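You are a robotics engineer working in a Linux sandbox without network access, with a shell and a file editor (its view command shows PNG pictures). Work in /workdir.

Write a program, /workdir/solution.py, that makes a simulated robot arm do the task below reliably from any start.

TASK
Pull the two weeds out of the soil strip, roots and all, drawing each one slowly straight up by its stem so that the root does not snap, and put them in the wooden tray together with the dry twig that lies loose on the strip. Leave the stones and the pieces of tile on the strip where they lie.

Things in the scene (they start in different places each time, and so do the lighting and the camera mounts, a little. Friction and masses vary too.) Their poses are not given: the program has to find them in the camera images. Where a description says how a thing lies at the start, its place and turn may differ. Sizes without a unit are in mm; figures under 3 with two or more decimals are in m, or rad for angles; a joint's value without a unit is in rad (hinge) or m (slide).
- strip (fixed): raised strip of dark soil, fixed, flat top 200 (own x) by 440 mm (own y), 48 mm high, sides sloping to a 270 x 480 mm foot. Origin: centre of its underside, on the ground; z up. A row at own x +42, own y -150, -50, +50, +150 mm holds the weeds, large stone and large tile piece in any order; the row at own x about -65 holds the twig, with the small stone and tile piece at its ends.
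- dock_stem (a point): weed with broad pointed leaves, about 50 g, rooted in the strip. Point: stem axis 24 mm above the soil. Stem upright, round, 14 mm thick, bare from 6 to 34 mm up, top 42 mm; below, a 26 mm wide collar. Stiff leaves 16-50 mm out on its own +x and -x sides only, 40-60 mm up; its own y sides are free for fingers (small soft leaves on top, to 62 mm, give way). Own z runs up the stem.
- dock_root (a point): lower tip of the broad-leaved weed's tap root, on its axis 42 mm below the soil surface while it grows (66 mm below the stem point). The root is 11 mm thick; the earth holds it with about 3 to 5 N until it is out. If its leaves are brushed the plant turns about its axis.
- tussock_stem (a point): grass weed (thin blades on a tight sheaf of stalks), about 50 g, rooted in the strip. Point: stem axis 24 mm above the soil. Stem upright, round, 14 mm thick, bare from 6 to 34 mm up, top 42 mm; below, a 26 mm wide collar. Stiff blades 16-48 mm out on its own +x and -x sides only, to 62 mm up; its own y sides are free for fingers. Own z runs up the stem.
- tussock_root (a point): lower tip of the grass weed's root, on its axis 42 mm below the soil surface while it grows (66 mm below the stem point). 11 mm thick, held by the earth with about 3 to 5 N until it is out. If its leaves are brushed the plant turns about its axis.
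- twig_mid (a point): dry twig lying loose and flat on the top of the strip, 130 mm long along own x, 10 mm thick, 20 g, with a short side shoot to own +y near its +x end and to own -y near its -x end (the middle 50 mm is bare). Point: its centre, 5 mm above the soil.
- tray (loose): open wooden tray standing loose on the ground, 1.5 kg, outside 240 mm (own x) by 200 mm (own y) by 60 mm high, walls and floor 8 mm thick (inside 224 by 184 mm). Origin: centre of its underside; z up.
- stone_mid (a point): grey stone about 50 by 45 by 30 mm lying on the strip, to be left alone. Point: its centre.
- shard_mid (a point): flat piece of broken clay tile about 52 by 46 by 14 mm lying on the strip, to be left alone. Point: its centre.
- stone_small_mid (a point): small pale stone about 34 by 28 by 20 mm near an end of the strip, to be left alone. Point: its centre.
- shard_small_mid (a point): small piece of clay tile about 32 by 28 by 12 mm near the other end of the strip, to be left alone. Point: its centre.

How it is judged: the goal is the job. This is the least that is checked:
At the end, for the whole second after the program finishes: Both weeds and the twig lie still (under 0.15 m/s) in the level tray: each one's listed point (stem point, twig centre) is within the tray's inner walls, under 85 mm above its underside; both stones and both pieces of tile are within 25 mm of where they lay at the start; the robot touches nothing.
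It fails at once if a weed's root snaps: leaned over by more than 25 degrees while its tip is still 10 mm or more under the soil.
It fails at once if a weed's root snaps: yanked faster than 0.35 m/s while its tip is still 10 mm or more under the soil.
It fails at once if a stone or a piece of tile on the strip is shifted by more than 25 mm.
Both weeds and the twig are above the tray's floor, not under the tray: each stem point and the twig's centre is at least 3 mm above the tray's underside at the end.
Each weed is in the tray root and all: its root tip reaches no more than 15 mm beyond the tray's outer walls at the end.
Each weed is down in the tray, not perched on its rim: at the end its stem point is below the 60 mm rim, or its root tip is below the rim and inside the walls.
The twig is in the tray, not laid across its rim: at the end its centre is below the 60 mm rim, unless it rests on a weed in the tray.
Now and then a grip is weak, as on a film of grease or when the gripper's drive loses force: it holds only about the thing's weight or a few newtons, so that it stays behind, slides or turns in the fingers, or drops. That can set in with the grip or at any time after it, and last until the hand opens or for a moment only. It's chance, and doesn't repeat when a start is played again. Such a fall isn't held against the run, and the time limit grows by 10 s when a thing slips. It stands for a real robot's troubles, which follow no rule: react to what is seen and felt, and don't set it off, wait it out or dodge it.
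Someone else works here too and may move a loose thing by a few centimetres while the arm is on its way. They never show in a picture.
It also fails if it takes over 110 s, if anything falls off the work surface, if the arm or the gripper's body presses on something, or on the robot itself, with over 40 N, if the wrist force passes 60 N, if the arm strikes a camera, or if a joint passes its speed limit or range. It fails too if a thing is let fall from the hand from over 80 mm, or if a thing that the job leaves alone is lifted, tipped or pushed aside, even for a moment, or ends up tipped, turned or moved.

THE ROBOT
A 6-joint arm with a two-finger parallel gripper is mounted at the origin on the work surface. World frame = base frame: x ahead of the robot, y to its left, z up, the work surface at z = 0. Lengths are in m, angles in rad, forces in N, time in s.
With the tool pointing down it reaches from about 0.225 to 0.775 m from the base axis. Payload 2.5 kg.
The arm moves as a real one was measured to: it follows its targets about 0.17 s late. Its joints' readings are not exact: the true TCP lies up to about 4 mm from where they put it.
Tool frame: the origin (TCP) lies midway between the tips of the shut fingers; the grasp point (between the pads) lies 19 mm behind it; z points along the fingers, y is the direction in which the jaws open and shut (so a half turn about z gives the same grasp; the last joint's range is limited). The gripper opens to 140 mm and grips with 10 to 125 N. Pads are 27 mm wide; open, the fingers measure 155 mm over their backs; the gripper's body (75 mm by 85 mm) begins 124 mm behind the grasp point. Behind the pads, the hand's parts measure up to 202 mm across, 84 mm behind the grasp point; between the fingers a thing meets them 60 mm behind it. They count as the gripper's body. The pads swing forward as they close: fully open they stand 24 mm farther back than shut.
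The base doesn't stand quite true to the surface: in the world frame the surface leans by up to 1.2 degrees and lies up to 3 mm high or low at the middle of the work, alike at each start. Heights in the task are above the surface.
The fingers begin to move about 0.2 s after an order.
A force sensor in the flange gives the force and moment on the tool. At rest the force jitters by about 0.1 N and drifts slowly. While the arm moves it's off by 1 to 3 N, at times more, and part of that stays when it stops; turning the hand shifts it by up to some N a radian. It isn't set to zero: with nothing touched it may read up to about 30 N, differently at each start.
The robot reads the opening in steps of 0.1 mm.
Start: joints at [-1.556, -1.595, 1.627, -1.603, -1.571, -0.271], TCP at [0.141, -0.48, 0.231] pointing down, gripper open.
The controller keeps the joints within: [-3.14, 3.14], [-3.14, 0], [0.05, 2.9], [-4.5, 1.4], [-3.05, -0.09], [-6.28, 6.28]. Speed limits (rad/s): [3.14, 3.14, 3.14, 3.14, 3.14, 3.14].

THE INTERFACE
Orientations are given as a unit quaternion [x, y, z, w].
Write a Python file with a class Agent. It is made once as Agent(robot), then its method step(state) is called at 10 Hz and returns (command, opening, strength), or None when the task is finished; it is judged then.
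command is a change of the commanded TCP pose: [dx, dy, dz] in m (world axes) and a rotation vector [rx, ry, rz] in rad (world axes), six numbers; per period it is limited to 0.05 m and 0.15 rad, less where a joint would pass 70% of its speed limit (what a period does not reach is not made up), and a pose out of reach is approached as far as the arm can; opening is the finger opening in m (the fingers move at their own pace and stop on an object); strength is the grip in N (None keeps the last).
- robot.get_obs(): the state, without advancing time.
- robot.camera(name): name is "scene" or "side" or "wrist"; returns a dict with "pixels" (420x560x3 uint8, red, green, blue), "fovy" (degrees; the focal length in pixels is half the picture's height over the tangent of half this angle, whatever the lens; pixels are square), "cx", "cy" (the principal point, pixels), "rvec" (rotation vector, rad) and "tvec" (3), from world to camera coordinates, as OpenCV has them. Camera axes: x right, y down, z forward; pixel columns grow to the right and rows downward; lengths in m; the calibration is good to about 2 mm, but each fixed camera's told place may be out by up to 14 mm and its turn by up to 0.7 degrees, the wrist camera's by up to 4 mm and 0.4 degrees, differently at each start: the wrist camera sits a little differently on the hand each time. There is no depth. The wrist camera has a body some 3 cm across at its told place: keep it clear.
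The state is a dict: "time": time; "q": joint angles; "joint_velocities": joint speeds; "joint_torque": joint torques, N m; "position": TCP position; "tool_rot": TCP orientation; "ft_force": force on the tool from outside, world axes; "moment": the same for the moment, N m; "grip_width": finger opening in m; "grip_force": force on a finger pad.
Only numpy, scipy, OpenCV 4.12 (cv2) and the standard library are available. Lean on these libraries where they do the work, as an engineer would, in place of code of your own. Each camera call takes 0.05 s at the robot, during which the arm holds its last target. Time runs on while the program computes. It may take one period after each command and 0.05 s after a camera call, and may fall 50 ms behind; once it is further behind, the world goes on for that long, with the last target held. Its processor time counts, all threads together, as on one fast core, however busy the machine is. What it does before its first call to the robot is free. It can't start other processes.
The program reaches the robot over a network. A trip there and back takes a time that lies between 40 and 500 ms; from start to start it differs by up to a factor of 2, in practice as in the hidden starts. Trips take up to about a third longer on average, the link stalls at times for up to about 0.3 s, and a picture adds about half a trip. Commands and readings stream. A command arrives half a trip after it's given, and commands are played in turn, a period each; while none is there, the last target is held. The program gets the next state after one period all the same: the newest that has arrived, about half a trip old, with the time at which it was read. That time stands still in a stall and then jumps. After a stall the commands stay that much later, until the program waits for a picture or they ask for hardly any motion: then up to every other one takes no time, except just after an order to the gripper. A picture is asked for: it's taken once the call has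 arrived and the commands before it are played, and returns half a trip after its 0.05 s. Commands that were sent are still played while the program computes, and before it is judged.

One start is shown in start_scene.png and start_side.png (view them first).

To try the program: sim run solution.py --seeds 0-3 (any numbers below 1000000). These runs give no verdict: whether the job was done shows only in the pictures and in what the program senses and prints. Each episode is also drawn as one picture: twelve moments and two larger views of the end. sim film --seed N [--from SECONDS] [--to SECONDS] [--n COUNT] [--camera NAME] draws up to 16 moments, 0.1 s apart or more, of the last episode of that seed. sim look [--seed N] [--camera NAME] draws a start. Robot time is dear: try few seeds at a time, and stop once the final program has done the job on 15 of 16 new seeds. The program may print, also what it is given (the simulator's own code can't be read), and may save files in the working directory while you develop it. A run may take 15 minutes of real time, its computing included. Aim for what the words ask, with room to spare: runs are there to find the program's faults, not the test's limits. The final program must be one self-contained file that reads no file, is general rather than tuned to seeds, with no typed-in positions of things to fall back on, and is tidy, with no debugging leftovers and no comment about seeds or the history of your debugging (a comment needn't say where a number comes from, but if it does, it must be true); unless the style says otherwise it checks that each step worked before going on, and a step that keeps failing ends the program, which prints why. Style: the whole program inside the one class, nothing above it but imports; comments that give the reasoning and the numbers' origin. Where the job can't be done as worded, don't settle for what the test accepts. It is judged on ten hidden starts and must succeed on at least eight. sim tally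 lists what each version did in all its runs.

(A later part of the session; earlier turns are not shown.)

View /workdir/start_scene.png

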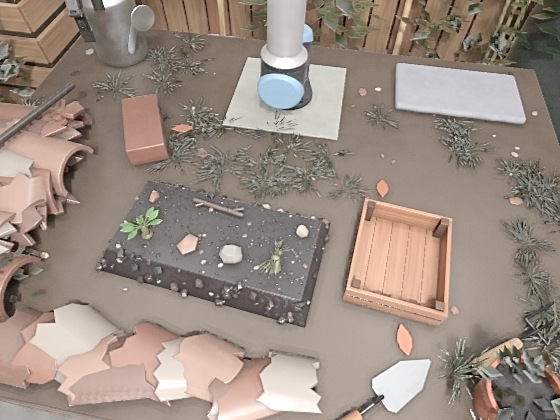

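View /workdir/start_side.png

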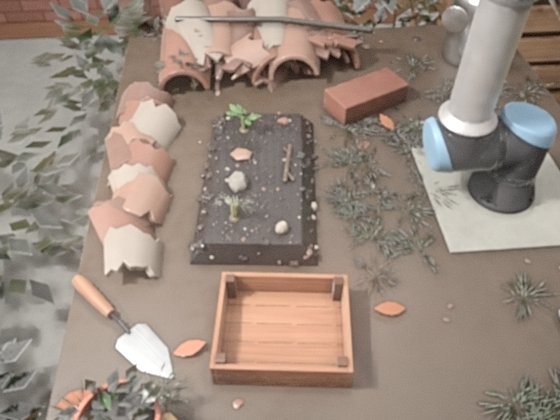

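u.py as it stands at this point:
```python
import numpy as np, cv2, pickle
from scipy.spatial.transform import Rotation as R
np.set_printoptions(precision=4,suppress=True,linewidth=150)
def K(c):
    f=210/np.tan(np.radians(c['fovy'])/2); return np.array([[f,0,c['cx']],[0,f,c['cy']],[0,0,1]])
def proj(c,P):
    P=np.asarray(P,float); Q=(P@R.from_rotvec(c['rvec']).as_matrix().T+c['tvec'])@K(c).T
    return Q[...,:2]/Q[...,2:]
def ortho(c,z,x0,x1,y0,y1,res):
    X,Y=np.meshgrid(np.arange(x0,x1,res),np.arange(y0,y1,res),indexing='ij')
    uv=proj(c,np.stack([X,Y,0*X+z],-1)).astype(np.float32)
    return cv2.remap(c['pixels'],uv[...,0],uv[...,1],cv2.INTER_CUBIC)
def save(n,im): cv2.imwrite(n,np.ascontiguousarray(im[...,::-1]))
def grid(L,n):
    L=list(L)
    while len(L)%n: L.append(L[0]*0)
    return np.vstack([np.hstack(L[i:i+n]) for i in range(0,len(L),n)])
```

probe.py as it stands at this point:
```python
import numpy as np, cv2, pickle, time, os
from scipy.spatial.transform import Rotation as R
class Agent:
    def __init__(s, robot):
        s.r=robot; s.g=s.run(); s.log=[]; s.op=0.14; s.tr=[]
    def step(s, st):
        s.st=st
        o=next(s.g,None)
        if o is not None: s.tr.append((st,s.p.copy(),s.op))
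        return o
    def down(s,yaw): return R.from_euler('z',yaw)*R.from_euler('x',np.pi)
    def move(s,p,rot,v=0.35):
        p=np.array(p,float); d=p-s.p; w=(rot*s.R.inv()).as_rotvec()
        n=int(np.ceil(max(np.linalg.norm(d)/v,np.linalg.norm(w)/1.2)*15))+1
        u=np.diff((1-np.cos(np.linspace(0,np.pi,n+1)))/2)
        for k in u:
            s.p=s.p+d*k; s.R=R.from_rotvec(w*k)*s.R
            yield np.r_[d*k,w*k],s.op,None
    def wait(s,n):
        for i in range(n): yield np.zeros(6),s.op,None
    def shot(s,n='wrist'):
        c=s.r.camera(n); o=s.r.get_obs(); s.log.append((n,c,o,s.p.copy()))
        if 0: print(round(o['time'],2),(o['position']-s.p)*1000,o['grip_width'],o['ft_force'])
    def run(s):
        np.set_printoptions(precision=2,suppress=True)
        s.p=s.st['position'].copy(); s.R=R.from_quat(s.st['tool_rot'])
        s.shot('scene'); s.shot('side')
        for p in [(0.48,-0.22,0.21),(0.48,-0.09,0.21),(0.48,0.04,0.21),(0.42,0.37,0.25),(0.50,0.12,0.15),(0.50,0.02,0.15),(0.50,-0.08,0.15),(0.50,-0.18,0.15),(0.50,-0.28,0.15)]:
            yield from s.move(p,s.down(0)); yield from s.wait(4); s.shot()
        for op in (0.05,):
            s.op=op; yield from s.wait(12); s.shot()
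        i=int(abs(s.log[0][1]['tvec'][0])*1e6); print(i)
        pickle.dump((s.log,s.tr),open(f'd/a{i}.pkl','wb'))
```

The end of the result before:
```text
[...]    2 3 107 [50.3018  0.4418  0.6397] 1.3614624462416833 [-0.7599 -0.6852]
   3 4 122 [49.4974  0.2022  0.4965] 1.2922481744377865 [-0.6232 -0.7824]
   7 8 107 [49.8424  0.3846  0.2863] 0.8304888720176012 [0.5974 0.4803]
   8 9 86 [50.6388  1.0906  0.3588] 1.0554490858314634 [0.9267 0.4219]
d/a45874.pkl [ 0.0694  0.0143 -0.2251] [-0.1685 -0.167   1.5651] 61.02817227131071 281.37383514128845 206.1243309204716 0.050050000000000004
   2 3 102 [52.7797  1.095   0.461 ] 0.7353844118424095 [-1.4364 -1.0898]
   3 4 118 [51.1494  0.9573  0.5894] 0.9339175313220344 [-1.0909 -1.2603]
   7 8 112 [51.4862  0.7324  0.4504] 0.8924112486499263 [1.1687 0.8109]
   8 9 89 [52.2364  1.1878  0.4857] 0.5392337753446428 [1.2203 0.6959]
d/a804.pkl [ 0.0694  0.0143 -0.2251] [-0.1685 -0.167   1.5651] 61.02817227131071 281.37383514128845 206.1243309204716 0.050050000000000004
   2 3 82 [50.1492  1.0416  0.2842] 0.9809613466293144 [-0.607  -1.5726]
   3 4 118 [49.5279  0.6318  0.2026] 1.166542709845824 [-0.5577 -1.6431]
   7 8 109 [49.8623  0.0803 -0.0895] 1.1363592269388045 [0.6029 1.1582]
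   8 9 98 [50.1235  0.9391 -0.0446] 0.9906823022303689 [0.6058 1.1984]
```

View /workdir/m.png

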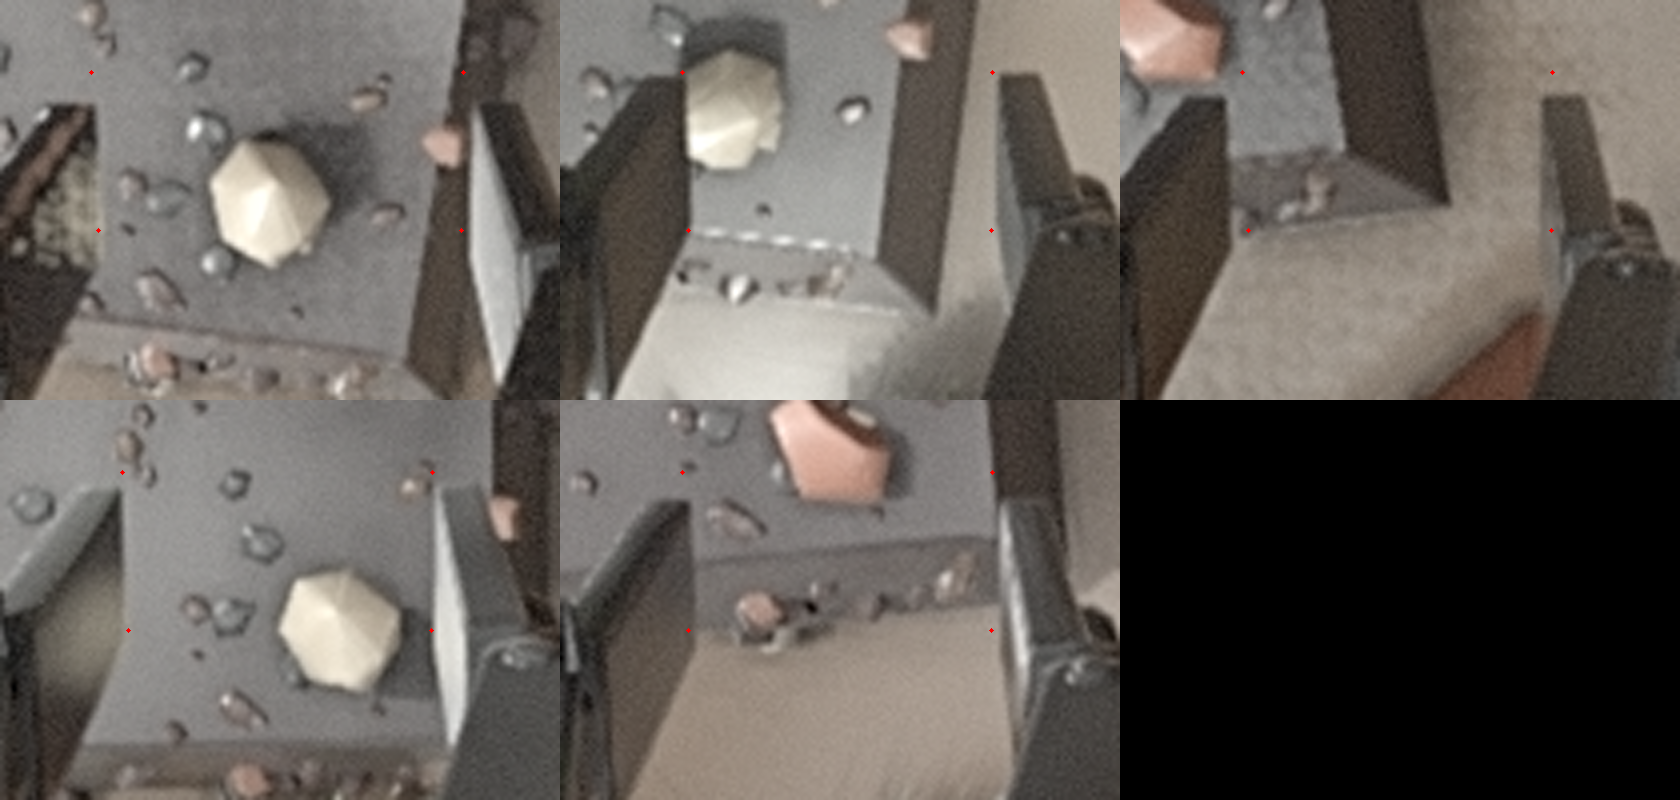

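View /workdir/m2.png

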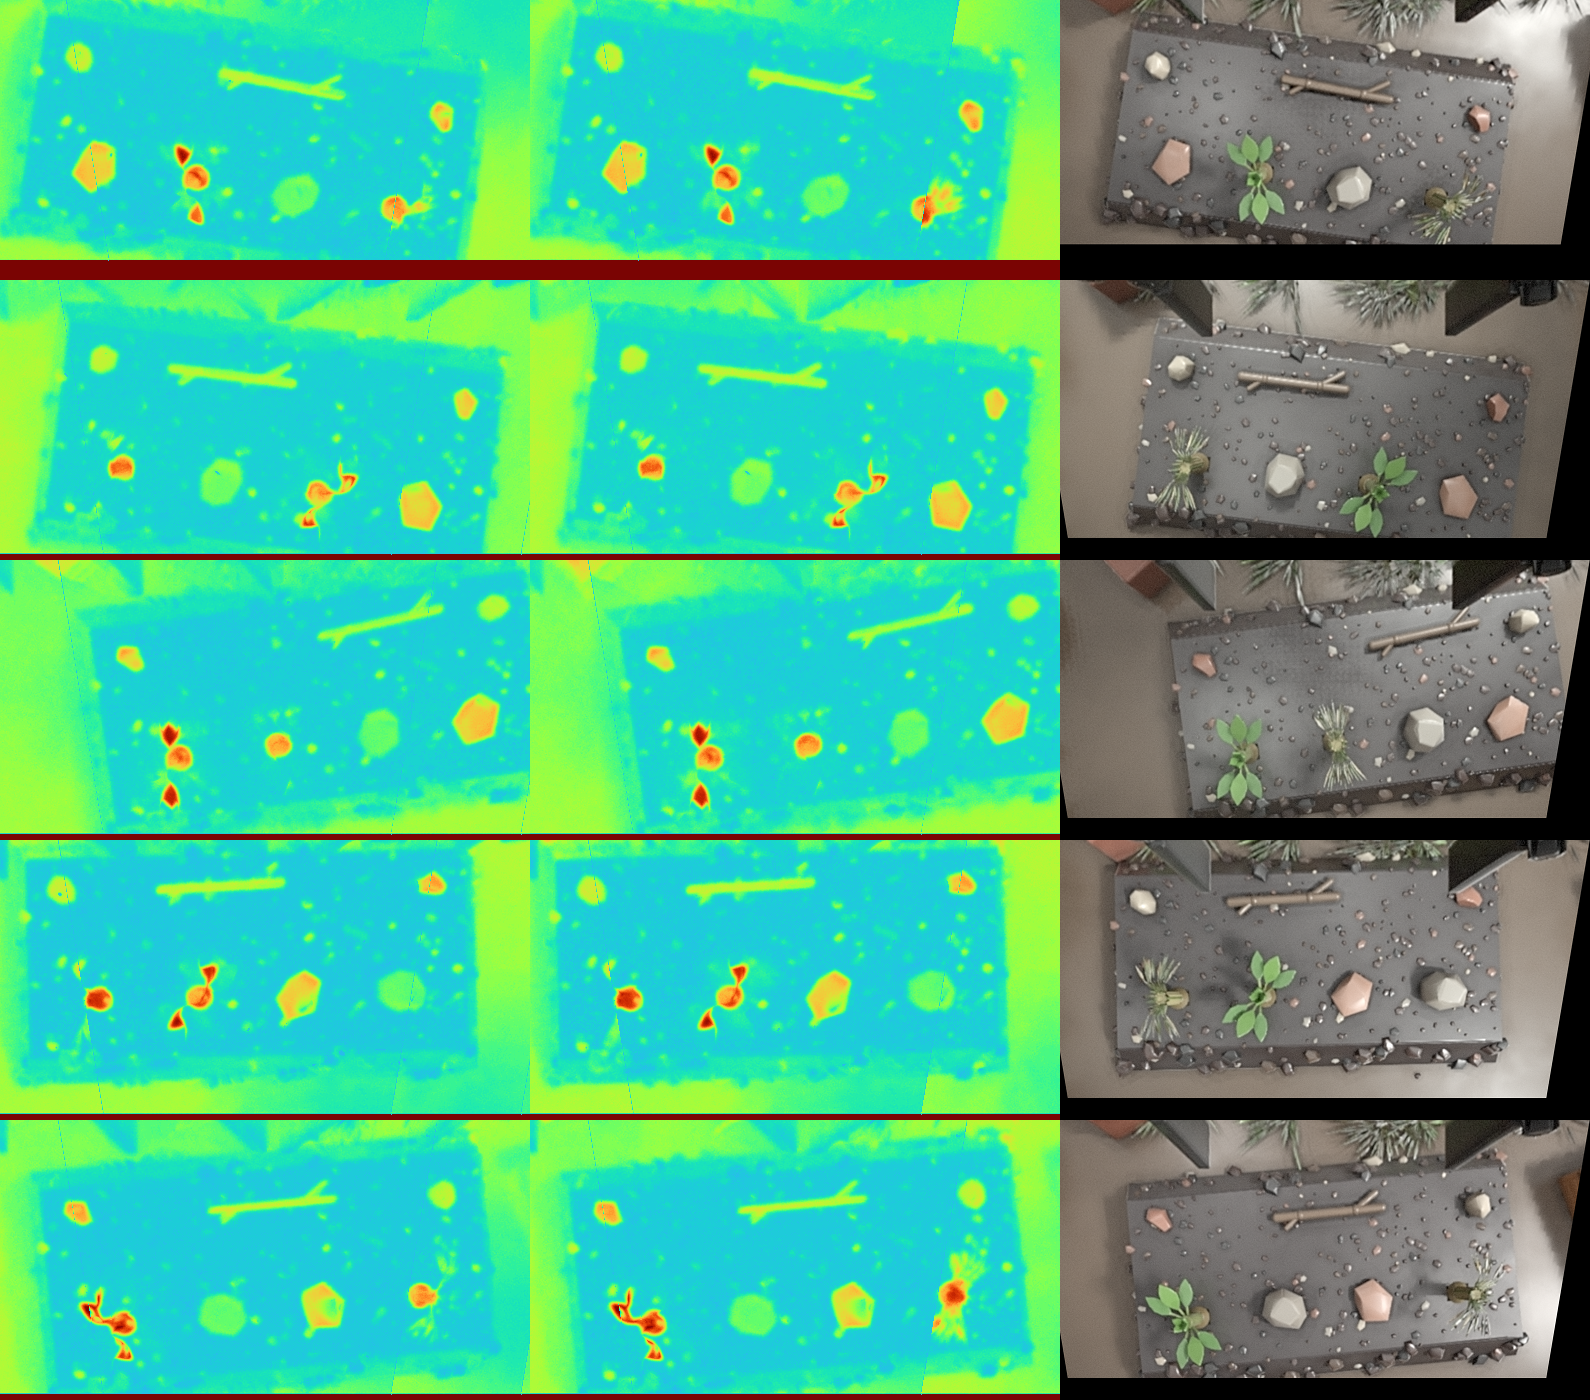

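```bash
cd /workdir; cat > t2.py <<'E'
from u import *
import glob,time
from scipy import ndimage, optimize
o=[]
for f in sorted(glob.glob('d/a*.pkl')):
  L,T=pickle.load(open(f,'rb'))
  for ids in ((2,3,4,5),(6,7,8,9,10)):
    t0=time.time()
    G=[cv2.GaussianBlur(np.log(cv2.cvtColor(L[k][1]['pixels'],cv2.COLOR_RGB2GRAY).astype(np.float32)+20),(0,0),.7) for k in ids]
    gx=np.mean([np.sqrt(abs(cv2.Sobel(g,-1,1,0))) for g in G],0); gy=np.mean([np.sqrt(abs(cv2.Sobel(g,-1,0,1))) for g in G],0)
    n,c,ob,p=L[ids[0]]
    Tm=R.from_quat(ob['tool_rot']).as_matrix()
    side=np.array([[x,s*.07,-.024] for s in(-1,1) for x in np.linspace(-.011,.012,12)])
    top=np.array([[.0135,s*y,-.024] for s in(-1,1) for y in np.linspace(.071,.076,6)])
    def sc(d):
        d=np.atleast_2d(d)
        r=0
        for P,g in((side,gx),(top,gy)):
            uv=proj(c,(P[None]-d[:,None])@Tm.T+ob['position'])
            r=r+ndimage.map_coordinates(g,[uv[...,1],uv[...,0]],order=1).mean(1)
        return r
    a=np.arange(-.008,.0081,.0005);D=np.stack(np.meshgrid(a,a,a),-1).reshape(-1,3)
    s=sc(D);d=D[s.argmax()]
    d=optimize.minimize(lambda d:-sc(d/1000)[0],d*1000,method='Nelder-Mead').x/1000
    print(f,d*1000,s.max(),np.median(s),time.time()-t0)
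  im=np.mean([L[k][1]['pixels'] for k in ids],0).astype(np.uint8)
  im=cv2.resize(im[215:300,100:420],None,fx=4,fy=4,interpolation=cv2.INTER_CUBIC)
  for q in proj(c,(np.r_[side,top]-d)@Tm.T+ob['position']): cv2.circle(im,tuple(((q-[100,215]+.5)*4).astype(int)),1,(255,0,0),-1)
  o.append(im)
save('m.png',grid(o,1))
E
python3 t2.py
```

View /workdir/m.png

```text
d/a0.pkl [ 3.5106 -1.8719  4.9763] 2.7989597 0.75791544 0.1507112979888916
d/a0.pkl [ 3.5074 -1.8096  4.9494] 2.7178202 0.7906998 0.11285901069641113
d/a22888.pkl [ 0.4009 -0.7253 -0.2693] 2.5013452 0.74584424 0.11016678810119629
d/a22888.pkl [ 0.4057 -0.542  -0.4049] 2.7825294 0.7738904 0.11113715171813965
d/a32302.pkl [3.0467 1.6492 4.5223] 2.5316477 0.8896145 0.10966777801513672
d/a32302.pkl [3.1266 1.9218 4.2269] 2.6683068 0.68640095 0.1118006706237793
d/a45874.pkl [2.3662 0.     3.3851] 2.0985808 0.7889017 0.10898089408874512
d/a45874.pkl [ 1.9994 -0.793   5.5266] 2.1341455 0.6569797 0.10951042175292969
d/a804.pkl [ 4.3158 -1.8752  2.9216] 2.1739345 0.7253336 0.11026215553283691
d/a804.pkl [ 4.1477 -1.7861  2.8496] 2.282734 0.7481811 0.11155462265014648
```

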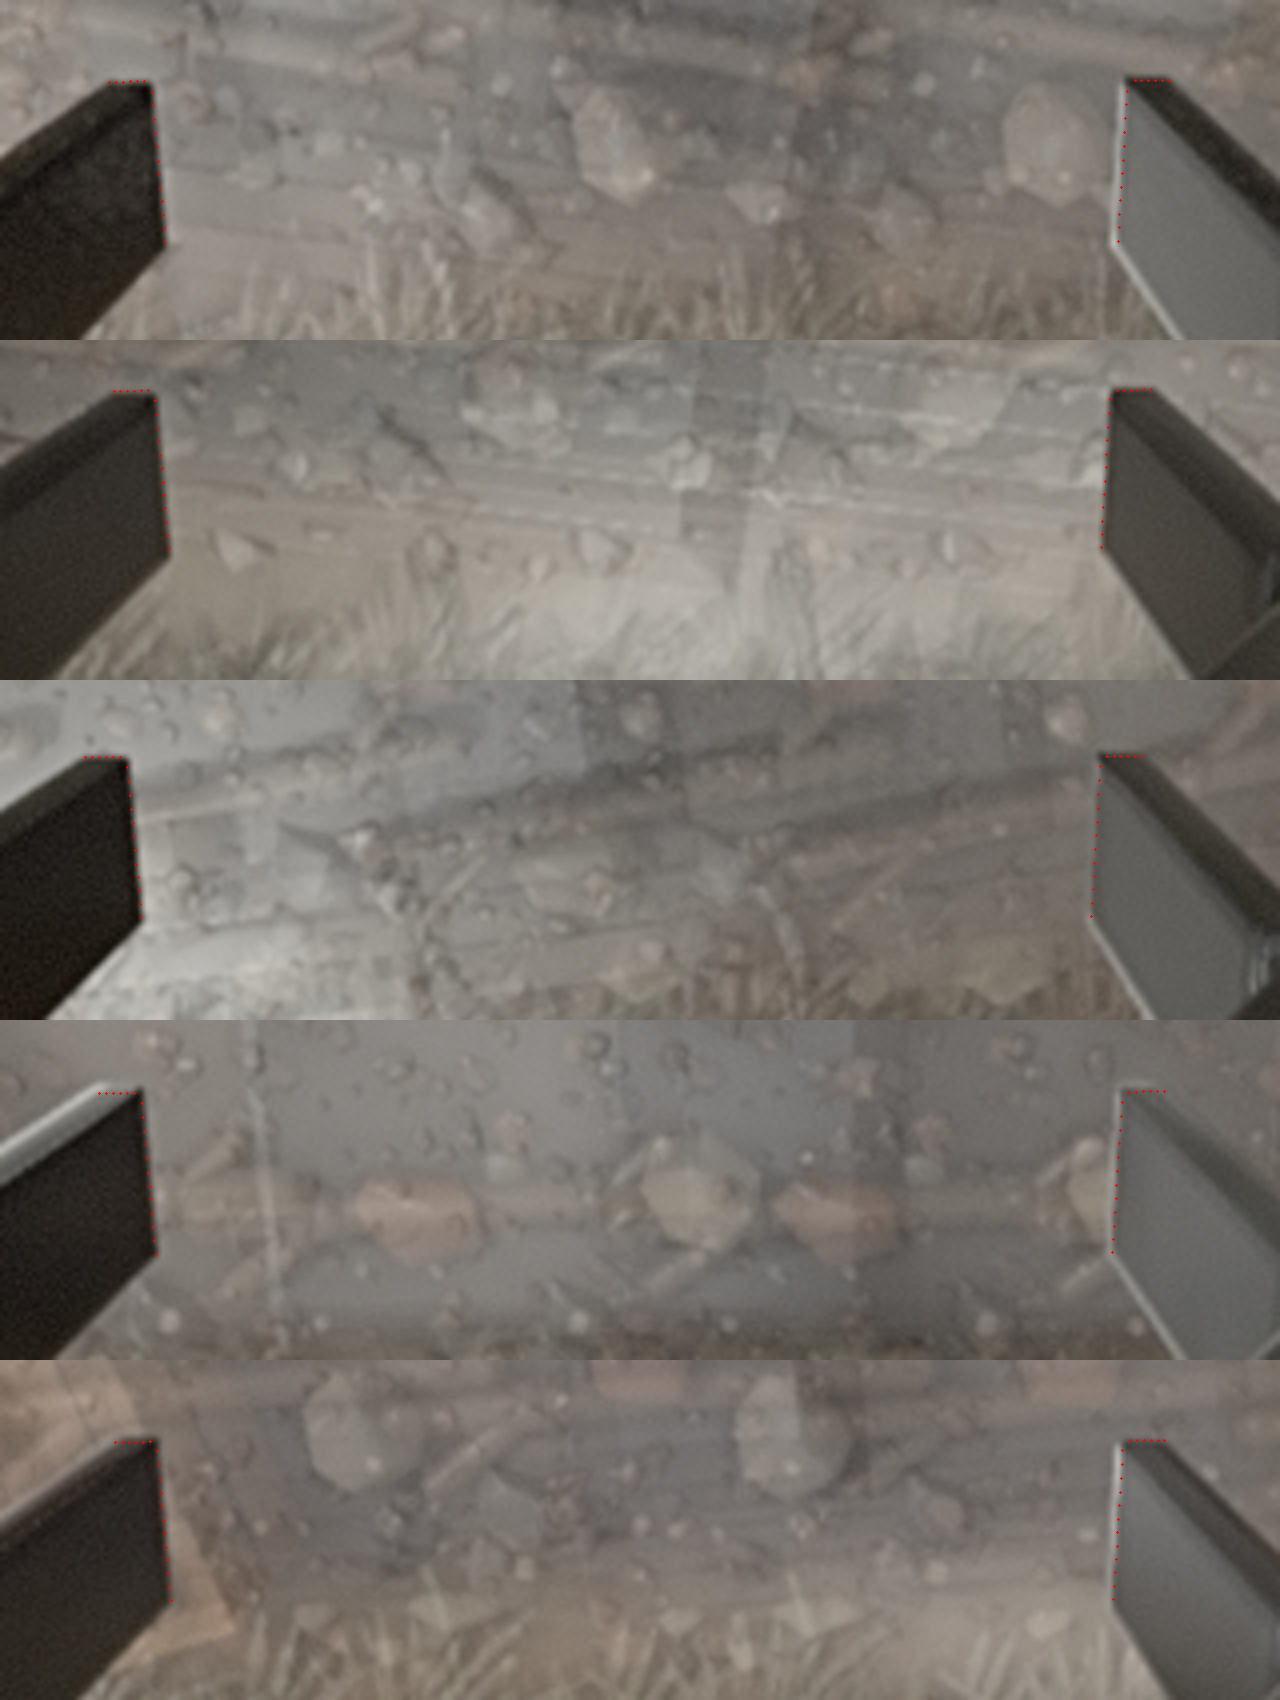

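```bash
cd /workdir; cat > solution.py <<'E'
from types import SimpleNamespace

import cv2
import numpy as np
from scipy import ndimage, optimize
from scipy.spatial.transform import Rotation


class Agent:
    PERIOD = 0.1
    SOIL = 0.048
    RIM = 0.060
    FLOOR = 0.008
    OPEN = 0.14

    class Failed(Exception):
        """A step that cannot be completed; the message says why."""

    def __init__(self, robot):
        cv2.setNumThreads(1)
        self.robot = robot
        self.script = self.job()
        self.opening, self.strength = self.OPEN, 30.0
        self.mount_error = np.zeros(3)

    def step(self, state):
        self.state = state
        try:
            motion = next(self.script)
        except StopIteration:
            return None
        except self.Failed as why:
            print(f"Stopped: {why}")
            return None
        return motion, self.opening, self.strength

    def say(self, text):
        print(f"{self.state['time']:5.1f} s  {text}")

    # ------------------------------------------------------------------ motion

    @staticmethod
    def heading(yaw):
        return np.array([np.cos(yaw), np.sin(yaw)])

    @staticmethod
    def hand(yaw, pitch=0.0):
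        return Rotation.from_euler("xyz", [np.pi, pitch, yaw])

    @staticmethod
    def nearest(yaw, to):
        return to + (yaw - to + np.pi / 2) % np.pi - np.pi / 2

    def move(self, xy=None, z=None, yaw=None, pitch=0.0, speed=0.35, until=None):
        start = self.pose.copy()
        goal = np.r_[start[:2] if xy is None else xy, start[2] if z is None else z,
                     start[3] if yaw is None else yaw, pitch]
        way = goal - start
        length, turn = np.linalg.norm(way[:3]), np.linalg.norm(way[3:])
        duration = max(np.pi / 2 * length / speed, np.pi / 2 * turn / 1.3, 2 * np.sqrt(length))
        count = int(np.ceil(duration / self.PERIOD))
        for k in range(1, count + 1):
            if until and until():
                return False
            pose = start + way * (1 - np.cos(np.pi * k / count)) / 2
            spin = self.hand(*pose[3:]) * self.hand(*self.pose[3:]).inv()
            shift, self.pose = pose[:3] - self.pose[:3], pose
            yield np.r_[shift, spin.as_rotvec()]
        return True

    def pause(self, seconds):
        for _ in range(round(seconds / self.PERIOD)):
            yield np.zeros(6)

    def settle(self):
        for _ in range(15):
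            if np.linalg.norm(self.state["position"] - self.pose[:3]) < 0.0004:
                return
            yield np.zeros(6)

    def set_fingers(self, opening):
        self.opening = opening
        for _ in range(25):
            yield np.zeros(6)
            if abs(self.state["grip_width"] - opening) < 0.002:
                return

    def close_fingers(self):
        self.opening = 0.0
        start = last = self.state["grip_width"]
        stamp, still = self.state["time"], 0
        for _ in range(30):
            yield np.zeros(6)
            width = self.state["grip_width"]
            if self.state["time"] > stamp:
                still = still + 1 if abs(width - last) < 0.0003 and width < start - 0.003 else 0
                last, stamp = width, self.state["time"]
            if still >= 2:
                break
        return last

    # ---------------------------------------------------------------- pictures

    def picture(self, name):
        shot = self.robot.camera(name)
        rows, cols = shot["pixels"].shape[:2]
        focal = rows / 2 / np.tan(np.radians(shot["fovy"]) / 2)
        turn = Rotation.from_rotvec(shot["rvec"]).as_matrix()
        view = SimpleNamespace(
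            lab=cv2.cvtColor(shot["pixels"].astype(np.float32) / 255, cv2.COLOR_RGB2Lab),
            lens=np.array([[focal, 0, shot["cx"]], [0, focal, shot["cy"]], [0, 0, 1]]),
            turn=turn, told=-turn.T @ np.asarray(shot["tvec"]), tool=np.zeros((3, 3)),
            free=np.ones((rows, cols), np.uint8))
        if name == "wrist":
            view.tool, view.tcp = self.hand(*self.pose[3:]).as_matrix(), self.pose[:3].copy()
            half = min(self.opening, self.state["grip_width"]) / 2 - 0.008
            tips = np.array([[0.020, -half, 0], [0.020, half, 0], [-0.02, half, -0.04], [-0.02, -half, -0.04]])
            gap = self.project(view, view.tcp + tips @ view.tool.T).astype(np.int32)
            view.free[gap[:, 1].min():] = 0
            if half > 0:
                cv2.fillConvexPoly(view.free, gap, 1)
        return view

    def look(self, xy, z, yaw=0.0):
        """Put the wrist camera straight above xy and take a picture at rest."""
        yield from self.move(xy - self.hand(yaw).apply(self.camera_on_hand)[:2], z, yaw)
        yield from self.pause(0.3)
        return self.picture("wrist")

    def eye(self, view):
        return view.told + view.tool @ self.mount_error

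    def project(self, view, points):
        rays = (points - self.eye(view)) @ (view.lens @ view.turn).T
        return rays[..., :2] / rays[..., 2:]

    @staticmethod
    def grid(centre, half, cell):
        """World x, y of the cells of a map, rows along x."""
        axes = [c + cell * np.arange(-round(h / cell), round(h / cell) + 1)
                for c, h in zip(centre, np.broadcast_to(half, 2))]
        return np.stack(np.meshgrid(*axes, indexing="ij"), -1)

    def plan(self, view, grid, z):
        points = np.dstack([grid, np.broadcast_to(z, grid.shape[:2])])
        pixels = self.project(view, points).astype(np.float32)
        lab = cv2.remap(view.lab, pixels, None, cv2.INTER_LINEAR, borderMode=cv2.BORDER_REPLICATE)
        lab[cv2.remap(view.free, pixels, None, cv2.INTER_NEAREST) == 0] = np.nan
        return lab

    def template(self, shape, reach, cell, yaw):
        """shape(x, y), given in a thing's own axes, sampled on map cells for the thing at yaw."""
        cells = self.grid((0, 0), reach, cell)
        return np.float32(shape(cells @ self.heading(yaw), cells @ self.heading(yaw + np.pi / 2)))

    def match(self, evidence, grid, shape, reach, yaws):
        cell = grid[1, 0, 0] - grid[0, 0, 0]
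        evidence = np.nan_to_num(evidence).astype(np.float32)
        best = SimpleNamespace(score=-np.inf)
        for yaw in yaws:
            kernel = self.template(shape, reach, cell, yaw)
            scores = cv2.filter2D(evidence, -1, kernel / np.abs(kernel).sum(), borderType=cv2.BORDER_CONSTANT)
            at = np.unravel_index(scores.argmax(), scores.shape)
            if scores[at] > best.score:
                best = SimpleNamespace(score=float(scores[at]), xy=grid[at], yaw=yaw)
        return best

    @staticmethod
    def outline(half_x, half_y, band):
        def shape(x, y):
            depth = np.minimum(half_x - np.abs(x), half_y - np.abs(y))
            return np.clip(depth / 0.002, -1, 1) * np.clip((band - np.abs(depth)) / 0.002, 0, 1)
        return shape

    @staticmethod
    def ramp(values, middle, width):
        return np.clip((values - middle) / width, -1, 1)

    @staticmethod
    def blend(maps):
        maps = np.array(maps)
        seen = np.isfinite(maps).sum(0)
        return np.where(seen > 0, np.nansum(maps, 0) / np.maximum(seen, 1), np.nan)

    # ------------------------------------------------------------- calibration

    def calibrate_mount(self, views):
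        greys = [cv2.GaussianBlur(view.lab[..., 0], (0, 0), 0.7) for view in views]
        slopes = [np.mean([np.sqrt(np.abs(cv2.Sobel(grey, -1, *order))) for grey in greys], 0)
                  for order in ((1, 0), (0, 1))]
        inner = np.array([[x, side * 0.070, -0.024] for side in (-1, 1) for x in np.linspace(-0.011, 0.012, 12)])
        front = np.array([[0.0135, side * y, -0.024] for side in (-1, 1) for y in np.linspace(0.071, 0.076, 6)])
        view = views[0]

        def misfit(shifts_mm):
            shifts = np.atleast_2d(shifts_mm)[:, None] / 1000
            total = 0
            for edge, slope in zip((inner, front), slopes):
                pixels = self.project(view, view.tcp + (edge - shifts) @ view.tool.T)
                total -= ndimage.map_coordinates(slope, [pixels[..., 1], pixels[..., 0]], order=1).mean(1)
            return total

        trials = np.mgrid[-7:7.1:0.7, -7:7.1:0.7, -7:7.1:0.7].reshape(3, -1).T
        rough = trials[misfit(trials).argmin()]
        self.mount_error = optimize.minimize(lambda shift: misfit(shift)[0], rough, method="Powell").x / 1000

    def measure_soil(self, views):
        grid = self.grid(self.strip.xy, (0.15, 0.25), 0.001)
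        own = self.own(self.strip, grid)
        top = (np.abs(own) < (0.085, 0.205)).all(-1)
        points = []
        for pair in zip(views, views[1:]):
            greys = [self.plan(view, grid, self.SOIL)[..., 0] for view in pair]
            both = ndimage.binary_erosion(top & np.isfinite(sum(greys)), iterations=6)
            greys = [np.nan_to_num(grey, nan=np.nanmean(grey)) for grey in greys]
            a, b = [np.uint8(np.clip(128 + 5 * (cv2.GaussianBlur(grey, (0, 0), 0.8) - cv2.GaussianBlur(grey, (0, 0), 5)),
                                     0, 255)) for grey in greys]
            here = cv2.goodFeaturesToTrack(a, 300, 0.02, 7, mask=np.uint8(both))
            if here is None:
                continue
            there, found, error = cv2.calcOpticalFlowPyrLK(a, b, here, None, winSize=(15, 15), maxLevel=1)
            good = (found[:, 0] == 1) & (error[:, 0] < 12)
            xy = [grid[0, 0] + 0.001 * corners[good, 0, ::-1] for corners in (here, there)]
            lean = [(self.eye(view)[:2] - at) / (self.eye(view)[2] - self.SOIL) for view, at in zip(pair, xy)]
            parallax = lean[0] - lean[1]
            rise = ((xy[1] - xy[0]) * parallax).sum(1) / (parallax ** 2).sum(1)
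            points += list(np.c_[xy[0] - self.strip.xy, rise])
        if len(points) < 30:
            raise self.Failed("too few crumbs were matched to measure the height of the soil")
        points = np.array(points)
        terms = np.c_[points[:, :2], np.ones(len(points))]
        self.lean = optimize.least_squares(lambda plane: terms @ plane - points[:, 2],
                                           [0, 0, np.median(points[:, 2])], loss="cauchy", f_scale=0.001).x

    def level(self, xy, height):
        return height + (xy - self.strip.xy) @ self.lean[:2] + self.lean[2]

    def own(self, thing, xy):
        return (xy - thing.xy) @ np.c_[self.heading(thing.yaw), self.heading(thing.yaw + np.pi / 2)]

    def world(self, thing, x, y):
        return thing.xy + x * self.heading(thing.yaw) + y * self.heading(thing.yaw + np.pi / 2)

    # ---------------------------------------------------------- finding things

    def find_strip(self, views, centre, half, cell, yaws):
        grid = self.grid(centre, half, cell)
        maps = [self.plan(view, grid, 0.0) for view in views]
        soil = self.blend([np.minimum(-self.ramp(lab[..., 2], 3, 2), -self.ramp(lab[..., 0], 62, 8)) for lab in maps])
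        return self.match(soil, grid, self.outline(0.135, 0.240, 0.03), 0.32, yaws)

    def find_tray(self, view, centre, half, cell, yaws):
        grid = self.grid(centre, half, cell)
        lab = self.plan(view, grid, self.RIM)
        wood = self.ramp(np.minimum(lab[..., 1] + 4, lab[..., 2]), 12, 3)
        return self.match(wood, grid, self.outline(0.120, 0.100, 4 * cell), 0.19, yaws)

    def find_twig(self, view, centre, half):
        grid = self.grid(centre, half, 0.001)
        lab = self.plan(view, grid, self.level(grid, self.SOIL + 0.005))

        def rod(x, y):
            body = (np.abs(x) < 0.065) & (np.abs(y) < 0.005)
            around = (np.abs(x) < 0.075) & (np.abs(y) < 0.012) & ~body
            return body / body.sum() - around / around.sum()
        brown = self.ramp(lab[..., 2], 3, 4)
        twig = self.match(brown, grid, rod, 0.077, np.radians(np.arange(0, 180, 5)))
        return self.match(brown, grid, rod, 0.077, twig.yaw + np.radians(np.arange(-3, 3.1, 1)))

    def find_weed(self, views, centre, half, lifts=(0.0,)):
        grid = self.grid(centre, half + 0.02, 0.001)
        soil = self.level(centre, self.SOIL)

        def disc(x, y):
            radius = np.hypot(x, y)
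            inside, ring = radius < 0.013, (radius >= 0.013) & (radius < 0.019)
            return inside / inside.sum() - ring / ring.sum()
        best = None
        for lift in lifts:
            maps = [self.plan(view, grid, soil + lift + 0.003) for view in views]
            plant = np.fmin.reduce([self.ramp(lab[..., 2] - np.maximum(lab[..., 1] - 2, 0), 6, 5) for lab in maps])
            collar = self.match(plant, grid, disc, 0.02, [0.0])
            if best is None or collar.score > best.score:
                best, best.z = collar, soil + lift
        grid = self.grid(best.xy, 0.06, 0.001)
        maps = [self.plan(view, grid, best.z + 0.05) for view in views]
        leaves = np.nan_to_num(self.blend([np.clip(lab[..., 2] - 2 * np.maximum(lab[..., 1], 0) - 3, 0, 8) for lab in maps]))
        spoke = (grid - best.xy) @ (1, 1j)
        ring = (np.abs(spoke) > 0.026) & (np.abs(spoke) < 0.055)
        best.yaw = np.angle((leaves * np.exp(2j * np.angle(spoke)))[ring].sum()) / 2
        return best

    # ----------------------------------------------------------------- the job

    def survey(self):
        scene = self.picture("scene")
        half_turn = np.radians(np.arange(-90, 90, 4))
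        self.strip = self.find_strip([scene], (0.5, 0), (0.35, 0.65), 0.008, half_turn)
        self.tray = self.find_tray(scene, (0.5, 0), (0.35, 0.65), 0.006, half_turn)
        self.say(f"{self.strip} {self.tray}")
        start = self.picture("wrist")
        self.camera_on_hand = (start.told - start.tcp) @ start.tool
        views = []
        for y in (-0.12, 0.0, 0.12):
            views.append((yield from self.look(self.world(self.strip, 0.015, y), 0.22, self.strip.yaw)))
        self.calibrate_mount(views + [start])
        self.strip = self.find_strip(views, self.strip.xy, (0.24, 0.34), 0.004,
                                     self.strip.yaw + np.radians(np.arange(-6, 6.1, 1)))
        self.measure_soil(views)
        self.say(f"{self.strip} {self.mount_error * 1000} {self.lean * [57, 57, 1000]}")
        slots = [self.find_weed(views, self.world(self.strip, 0.042, y), 0.02) for y in (-0.15, -0.05, 0.05, 0.15)]
        self.say(f"{slots}")
        self.weeds = sorted(sorted(slots, key=lambda weed: -weed.score)[:2],
                            key=lambda weed: np.linalg.norm(weed.xy - self.tray.xy))
        self.twig = self.find_twig(views[1], self.world(self.strip, -0.05, 0), (0.1, 0.2))
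        self.say(f"{self.twig}")

    def look_at_tray(self, yaw):
        view = yield from self.look(self.tray.xy, 0.24, yaw)
        self.tray = self.find_tray(view, self.tray.xy, 0.22, 0.002, self.tray.yaw + np.radians(np.arange(-14, 14.1, 2)))
        self.say(f"tray {self.tray}")

    def do_twig(self):
        yaw = self.nearest(self.twig.yaw, -np.pi / 2)
        self.opening = 0.04
        view = yield from self.look(self.twig.xy, 0.15, yaw)
        self.twig = twig = self.find_twig(view, self.twig.xy, 0.11)
        self.say(f"{twig}")
        soil = self.level(twig.xy, self.SOIL)
        yield from self.move(twig.xy, soil + 0.04, self.nearest(twig.yaw, yaw))
        yield from self.move(z=soil + 0.004, speed=0.06)
        yield from self.settle()
        yield from self.probe(soil)
        width = yield from self.close_fingers()
        self.say(f"width {width}")
        yield from self.move(z=0.14, speed=0.2)
        yaw = self.nearest(self.tray.yaw + np.pi / 2, self.pose[3])
        yield from self.look_at_tray(yaw)
        yield from self.move(self.tray.xy, 0.09)
        yield from self.move(z=self.level(self.tray.xy, self.FLOOR) + 0.008, speed=0.12)
        yield from self.settle()
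        yield from self.set_fingers(0.04)
        yield from self.move(z=0.12)
        yield from self.look_at_tray(yaw)

    def probe(self, soil):
        yield from self.move(z=soil + 0.001, speed=0.02)

    def do_weed(self, weed, side):
        self.opening = 0.05
        yaw = self.nearest(weed.yaw, 0)
        views = []
        for offset in (0.08, -0.08):
            views.append((yield from self.look(weed.xy + offset * self.heading(yaw + np.pi / 2), 0.16, yaw)))
        before, weed = weed, self.find_weed(views, weed.xy, 0.02)
        self.say(f"{weed} moved {(weed.xy - before.xy) * 1000} {weed.yaw - before.yaw}")
        yield from self.move(weed.xy, weed.z + 0.09, self.nearest(weed.yaw, 0))
        yield from self.move(z=weed.z + 0.012, speed=0.1)
        yield from self.settle()
        self.picture("wrist")
        width = yield from self.close_fingers()
        self.say(f"width {width}")
        self.picture("wrist")
        yield from self.move(z=weed.z + 0.075, speed=0.04)
        yield from self.move(z=weed.z + 0.13, speed=0.15)
        self.picture("wrist")
        yaw = self.nearest(self.tray.yaw, 0)
        yield from self.look_at_tray(yaw)
        pitch = side * 0.45
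        tip = np.r_[self.world(self.tray, -side * 0.045, -side * 0.038), self.level(self.tray.xy, self.FLOOR) + 0.006]
        along = self.hand(yaw, pitch).apply([0, 0, 1])
        tcp = tip - 0.054 * along
        yield from self.move(tcp[:2], 0.14, yaw, pitch)
        yield from self.move(z=tcp[2], pitch=pitch, speed=0.1)
        yield from self.settle()
        yield from self.set_fingers(0.07)
        yield from self.pause(0.3)
        tcp = tcp - 0.1 * along
        yield from self.move(tcp[:2], tcp[2], yaw, pitch, speed=0.2)
        yield from self.look_at_tray(yaw)

    def job(self):
        forward = Rotation.from_quat(self.state["tool_rot"]).apply([1, 0, 0])
        self.pose = np.r_[self.state["position"], np.arctan2(forward[1], forward[0]), 0.0]
        yield from self.survey()
        yield from self.do_twig()
        for weed, side in zip(self.weeds, (1, -1)):
            yield from self.do_weed(weed, side)
E
cat > mk.py <<'E'
# builds dev.py = solution.py + logging (+ optional extra overrides)
import sys
s=open('solution.py').read().replace('class Agent:','class Base:')
s+='''
import pickle
np.set_printoptions(precision=4,suppress=True,linewidth=200)
class Rec:
    def __init__(s,r,a): s.r=r; s.a=a; s.shots=[]
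    def camera(s,n):
        c=s.r.camera(n); s.shots.append((n,c,s.a.state,s.a.pose.copy(),s.a.opening)); return c
    def get_obs(s): return s.r.get_obs()
class Log(Base):
    def __init__(s,r):
        s.rec=Rec(r,s); s.tr=[]; super().__init__(s.rec)
    def step(s,st):
        try: o=super().step(st)
        except Exception:
            import traceback; print(traceback.format_exc()); o=None
        s.tr.append((st,s.pose.copy(),s.opening))
        if o is None:
            i=TAG+str(int(abs(s.rec.shots[0][1]['tvec'][0])*1e6)); print('log',i)
            pickle.dump((s.rec.shots,s.tr,{k:v for k,v in vars(s).items() if k in('strip','tray','lean','mount_error','camera_on_hand')}),open(f'/workdir/d/{i}.pkl','wb'))
        return o
'''
s+=f'TAG="{sys.argv[1]}_"\n'
s+=open(sys.argv[2]).read() if len(sys.argv)>2 else 'class Agent(Log): pass\n'
open('dev.py','w').write(s)
E
cat > x_touch.py <<'E'
class Agent(Log):
    def probe(s,soil):
        yield from s.pause(0.3)
        f0=s.state['ft_force'].copy()
        for k in range(12):
            yield from s.move(z=s.pose[2]-0.0007); yield from s.pause(0.5)
            f=s.state['ft_force']-f0
            print(round((s.pose[2]-soil)*1000,1),round((s.state['position'][2]-soil)*1000,1),f)
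            if f[2]>5: break
        yield from s.move(z=s.pose[2]+0.003); yield from s.pause(0.3)
E
cat > off.py <<'E'
from u import *
import importlib,glob,time
import solution
class Fake:
    def camera(s,n): return s.c
def load(a,l,old=False):
    a.robot.c=l[1]; a.state=l[2]
    if old:
        a.pose=np.r_[l[3],0,0]; a.opening=l[2]['grip_width']
    else: a.pose=l[3]; a.opening=l[4]
    return a.picture(l[0])
def agent(f):
    L,T,V=pickle.load(open(f,'rb')); a=solution.Agent(Fake()); vars(a).update(V); return a,L,T
E
cat > t3.py <<'E'
from off import *
for f in sorted(glob.glob('d/a*.pkl')):
  L,T=pickle.load(open(f,'rb')); a=solution.Agent(Fake()); t=time.time()
  sc=load(a,L[0],1); h=np.radians(np.arange(-90, 90, 4))
  a.strip=a.find_strip([sc], (0.5, 0), (0.35, 0.65), 0.008, h); a.tray=a.find_tray(sc, (0.5, 0), (0.35, 0.65), 0.006, h)
  print(f,a.strip,a.tray,time.time()-t)
  V=[load(a,l,1) for l in L[2:11]]
  a.calibrate_mount(V[:4]); a.strip=a.find_strip(V[:3], a.strip.xy, (0.24, 0.34), 0.004,a.strip.yaw + np.radians(np.arange(-6, 6.1, 1)))
  a.measure_soil(V[:3]); print(a.strip,a.mount_error*1000,a.lean*[57,57,1000],time.time()-t)
  print(a.find_tray(V[3], a.tray.xy, 0.22, 0.002, a.tray.yaw + np.radians(np.arange(-14, 14.1, 2))))
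  for y in (-0.15, -0.05, 0.05, 0.15):
    w=a.find_weed(V[:3], a.world(a.strip, 0.042, y), 0.02); print('  ',w,a.own(a.strip,w.xy))
  print(a.find_twig(V[1], a.world(a.strip, -0.05, 0), (0.1, 0.2)),time.time()-t)
E
python3 t3.py
```

```text
d/a0.pkl namespace(score=0.5609287023544312, xy=array([ 0.54, -0.12]), yaw=np.float64(-0.17453292519943295)) namespace(score=0.6868079304695129, xy=array([0.476, 0.378]), yaw=np.float64(0.17453292519943295)) 0.215104341506958
namespace(score=0.36539870500564575, xy=array([ 0.552, -0.096]), yaw=np.float64(-0.17453292519943295)) [ 3.5429 -1.9863  4.888 ] [ 0.9484  0.6356 -1.5873] 0.37537646293640137
namespace(score=0.8023911714553833, xy=array([0.478, 0.382]), yaw=np.float64(0.20943951023931953))
   namespace(score=0.1717480719089508, xy=array([ 0.5753, -0.264 ]), yaw=np.float64(-1.0215331990331884), z=np.float64(0.04493899972884732)) [ 0.0521 -0.1614]
   namespace(score=0.6572447419166565, xy=array([ 0.5807, -0.1515]), yaw=np.float64(0.17413524674794878), z=np.float64(0.04632606063578718)) [ 0.0379 -0.0497]
   namespace(score=0.1803404539823532, xy=array([ 0.589 , -0.0421]), yaw=np.float64(1.5659695128788638), z=np.float64(0.04771312154272704)) [0.0271 0.0596]
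   namespace(score=0.6426740884780884, xy=array([0.6104, 0.0444]), yaw=np.float64(-0.9623075286619831), z=np.float64(0.04910018244966691)) [0.0331 0.1484]
namespace(score=0.47269919514656067, xy=array([ 0.4878, -0.0673]), yaw=np.float64(1.3788101090755203)) 0.6179707050323486
d/a22888.pkl namespace(score=0.4416279196739197, xy=array([ 0.548, -0.096]), yaw=np.float64(-0.10471975511965978)) namespace(score=0.6089698076248169, xy=array([0.452, 0.408]), yaw=np.float64(0.10471975511965978)) 0.12824535369873047
namespace(score=0.37022796273231506, xy=array([ 0.572, -0.072]), yaw=np.float64(-0.17453292519943298)) [ 0.4983 -0.7527 -0.5392] [ 0.494   0.3809 -0.63  ] 0.26300930976867676
namespace(score=0.6749457716941833, xy=array([0.458, 0.41 ]), yaw=np.float64(0.10471975511965978))
   namespace(score=0.7491493821144104, xy=array([ 0.5883, -0.228 ]), yaw=np.float64(-0.35584552655568075), z=np.float64(0.046466839820807106)) [ 0.0432 -0.1508]
   namespace(score=0.198054239153862, xy=array([ 0.5917, -0.1195]), yaw=np.float64(-1.3456290975553067), z=np.float64(0.047275410584150176)) [ 0.0276 -0.0434]
   namespace(score=0.6496368646621704, xy=array([ 0.613 , -0.0311]), yaw=np.float64(-0.5954410951467415), z=np.float64(0.048083981347493254)) [0.0333 0.0475]
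   namespace(score=0.19069159030914307, xy=array([0.6404, 0.0744]), yaw=np.float64(-1.5231359178294597), z=np.float64(0.048892552110836325)) [0.0419 0.1561]
namespace(score=0.47374939918518066, xy=array([ 0.4958, -0.1183]), yaw=np.float64(1.4311699866353502)) 0.5013127326965332
d/a32302.pkl namespace(score=0.5189904570579529, xy=array([ 0.556, -0.032]), yaw=np.float64(0.10471975511965978)) namespace(score=0.6608946919441223, xy=array([0.428, 0.426]), yaw=np.float64(0.10471975511965978)) 0.12468695640563965
namespace(score=0.3410247266292572, xy=array([ 0.536, -0.032]), yaw=np.float64(0.17453292519943298)) [2.8303 1.5961 4.2591] [ 0.2963  0.4423 -1.9806] 0.2531867027282715
namespace(score=0.515645444393158, xy=array([0.39 , 0.442]), yaw=np.float64(0.0698131700797732))
   namespace(score=0.5942501425743103, xy=array([ 0.6004, -0.1724]), yaw=np.float64(-0.012320850727007946), z=np.float64(0.04528014700561351)) [ 0.039  -0.1495]
   namespace(score=0.7386029958724976, xy=array([ 0.587 , -0.0739]), yaw=np.float64(0.22022395393756744), z=np.float64(0.04595400826476666)) [ 0.043  -0.0502]
   namespace(score=0.17465339601039886, xy=array([0.5617, 0.0315]), yaw=np.float64(-1.1372482881868993), z=np.float64(0.04662786952391981)) [0.0363 0.0581]
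   namespace(score=0.17291459441184998, xy=array([0.5703, 0.132 ]), yaw=np.float64(-1.4204371403484586), z=np.float64(0.04730173078307297)) [0.0623 0.1556]
namespace(score=0.26992562413215637, xy=array([ 0.4768, -0.0197]), yaw=np.float64(1.7802358370342162)) 0.507436990737915
d/a45874.pkl namespace(score=0.6447733640670776, xy=array([ 0.516, -0.112]), yaw=np.float64(0.03490658503988659)) namespace(score=0.7291679978370667, xy=array([0.53 , 0.402]), yaw=np.float64(0.3839724354387525)) 0.12657451629638672
namespace(score=0.5373079180717468, xy=array([ 0.524, -0.104]), yaw=np.float64(0.0)) [ 2.4285 -0.166   3.2614] [0.653  0.5352 0.2891] 0.2549569606781006
namespace(score=0.5525174736976624, xy=array([0.506, 0.428]), yaw=np.float64(0.3839724354387525))
   namespace(score=0.7518432140350342, xy=array([ 0.561, -0.251]), yaw=np.float64(0.095933978955764), z=np.float64(0.04736190577840728)) [ 0.037 -0.147]
   namespace(score=0.6570592522621155, xy=array([ 0.559, -0.15 ]), yaw=np.float64(-0.47360984480816987), z=np.float64(0.04830082535909723)) [ 0.035 -0.046]
   namespace(score=0.20339053869247437, xy=array([ 0.545, -0.043]), yaw=np.float64(-1.3434166171627229), z=np.float64(0.04923974493978719)) [0.021 0.061]
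   namespace(score=0.18123990297317505, xy=array([0.554, 0.036]), yaw=np.float64(-1.5099319438468042), z=np.float64(0.05017866452047714)) [0.03 0.14]
namespace(score=0.4543718993663788, xy=array([ 0.449, -0.127]), yaw=np.float64(1.6231562043547265)) 0.5093815326690674
d/a804.pkl namespace(score=0.7039380073547363, xy=array([ 0.548, -0.08 ]), yaw=np.float64(0.10471975511965978)) namespace(score=0.7552443742752075, xy=array([0.512, 0.36 ]), yaw=np.float64(0.3141592653589793)) 0.12467169761657715
namespace(score=0.41671237349510193, xy=array([ 0.556, -0.084]), yaw=np.float64(0.10471975511965978)) [ 4.3721 -1.9152  2.8064] [ 0.9112  0.0459 -0.5122] 0.25403451919555664
namespace(score=0.7750892639160156, xy=array([0.508, 0.358]), yaw=np.float64(0.3490658503988659))
   namespace(score=0.6347879767417908, xy=array([ 0.6074, -0.2248]), yaw=np.float64(0.4850926904745886), z=np.float64(0.04828955437827215)) [ 0.0365 -0.1454]
   namespace(score=0.17625607550144196, xy=array([ 0.603 , -0.1383]), yaw=np.float64(-1.3779492831840987), z=np.float64(0.048202529457731035)) [ 0.0411 -0.059 ]
   namespace(score=0.14855311810970306, xy=array([ 0.5775, -0.0329]), yaw=np.float64(-0.40681793654812287), z=np.float64(0.04811550453718992)) [0.0268 0.0486]
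   namespace(score=0.7060332298278809, xy=array([0.5791, 0.0726]), yaw=np.float64(-0.39639345540567683), z=np.float64(0.04802847961664881)) [0.0393 0.1533]
namespace(score=0.5102827548980713, xy=array([ 0.4893, -0.0772]), yaw=np.float64(1.6580627893946132)) 0.5000948905944824
```

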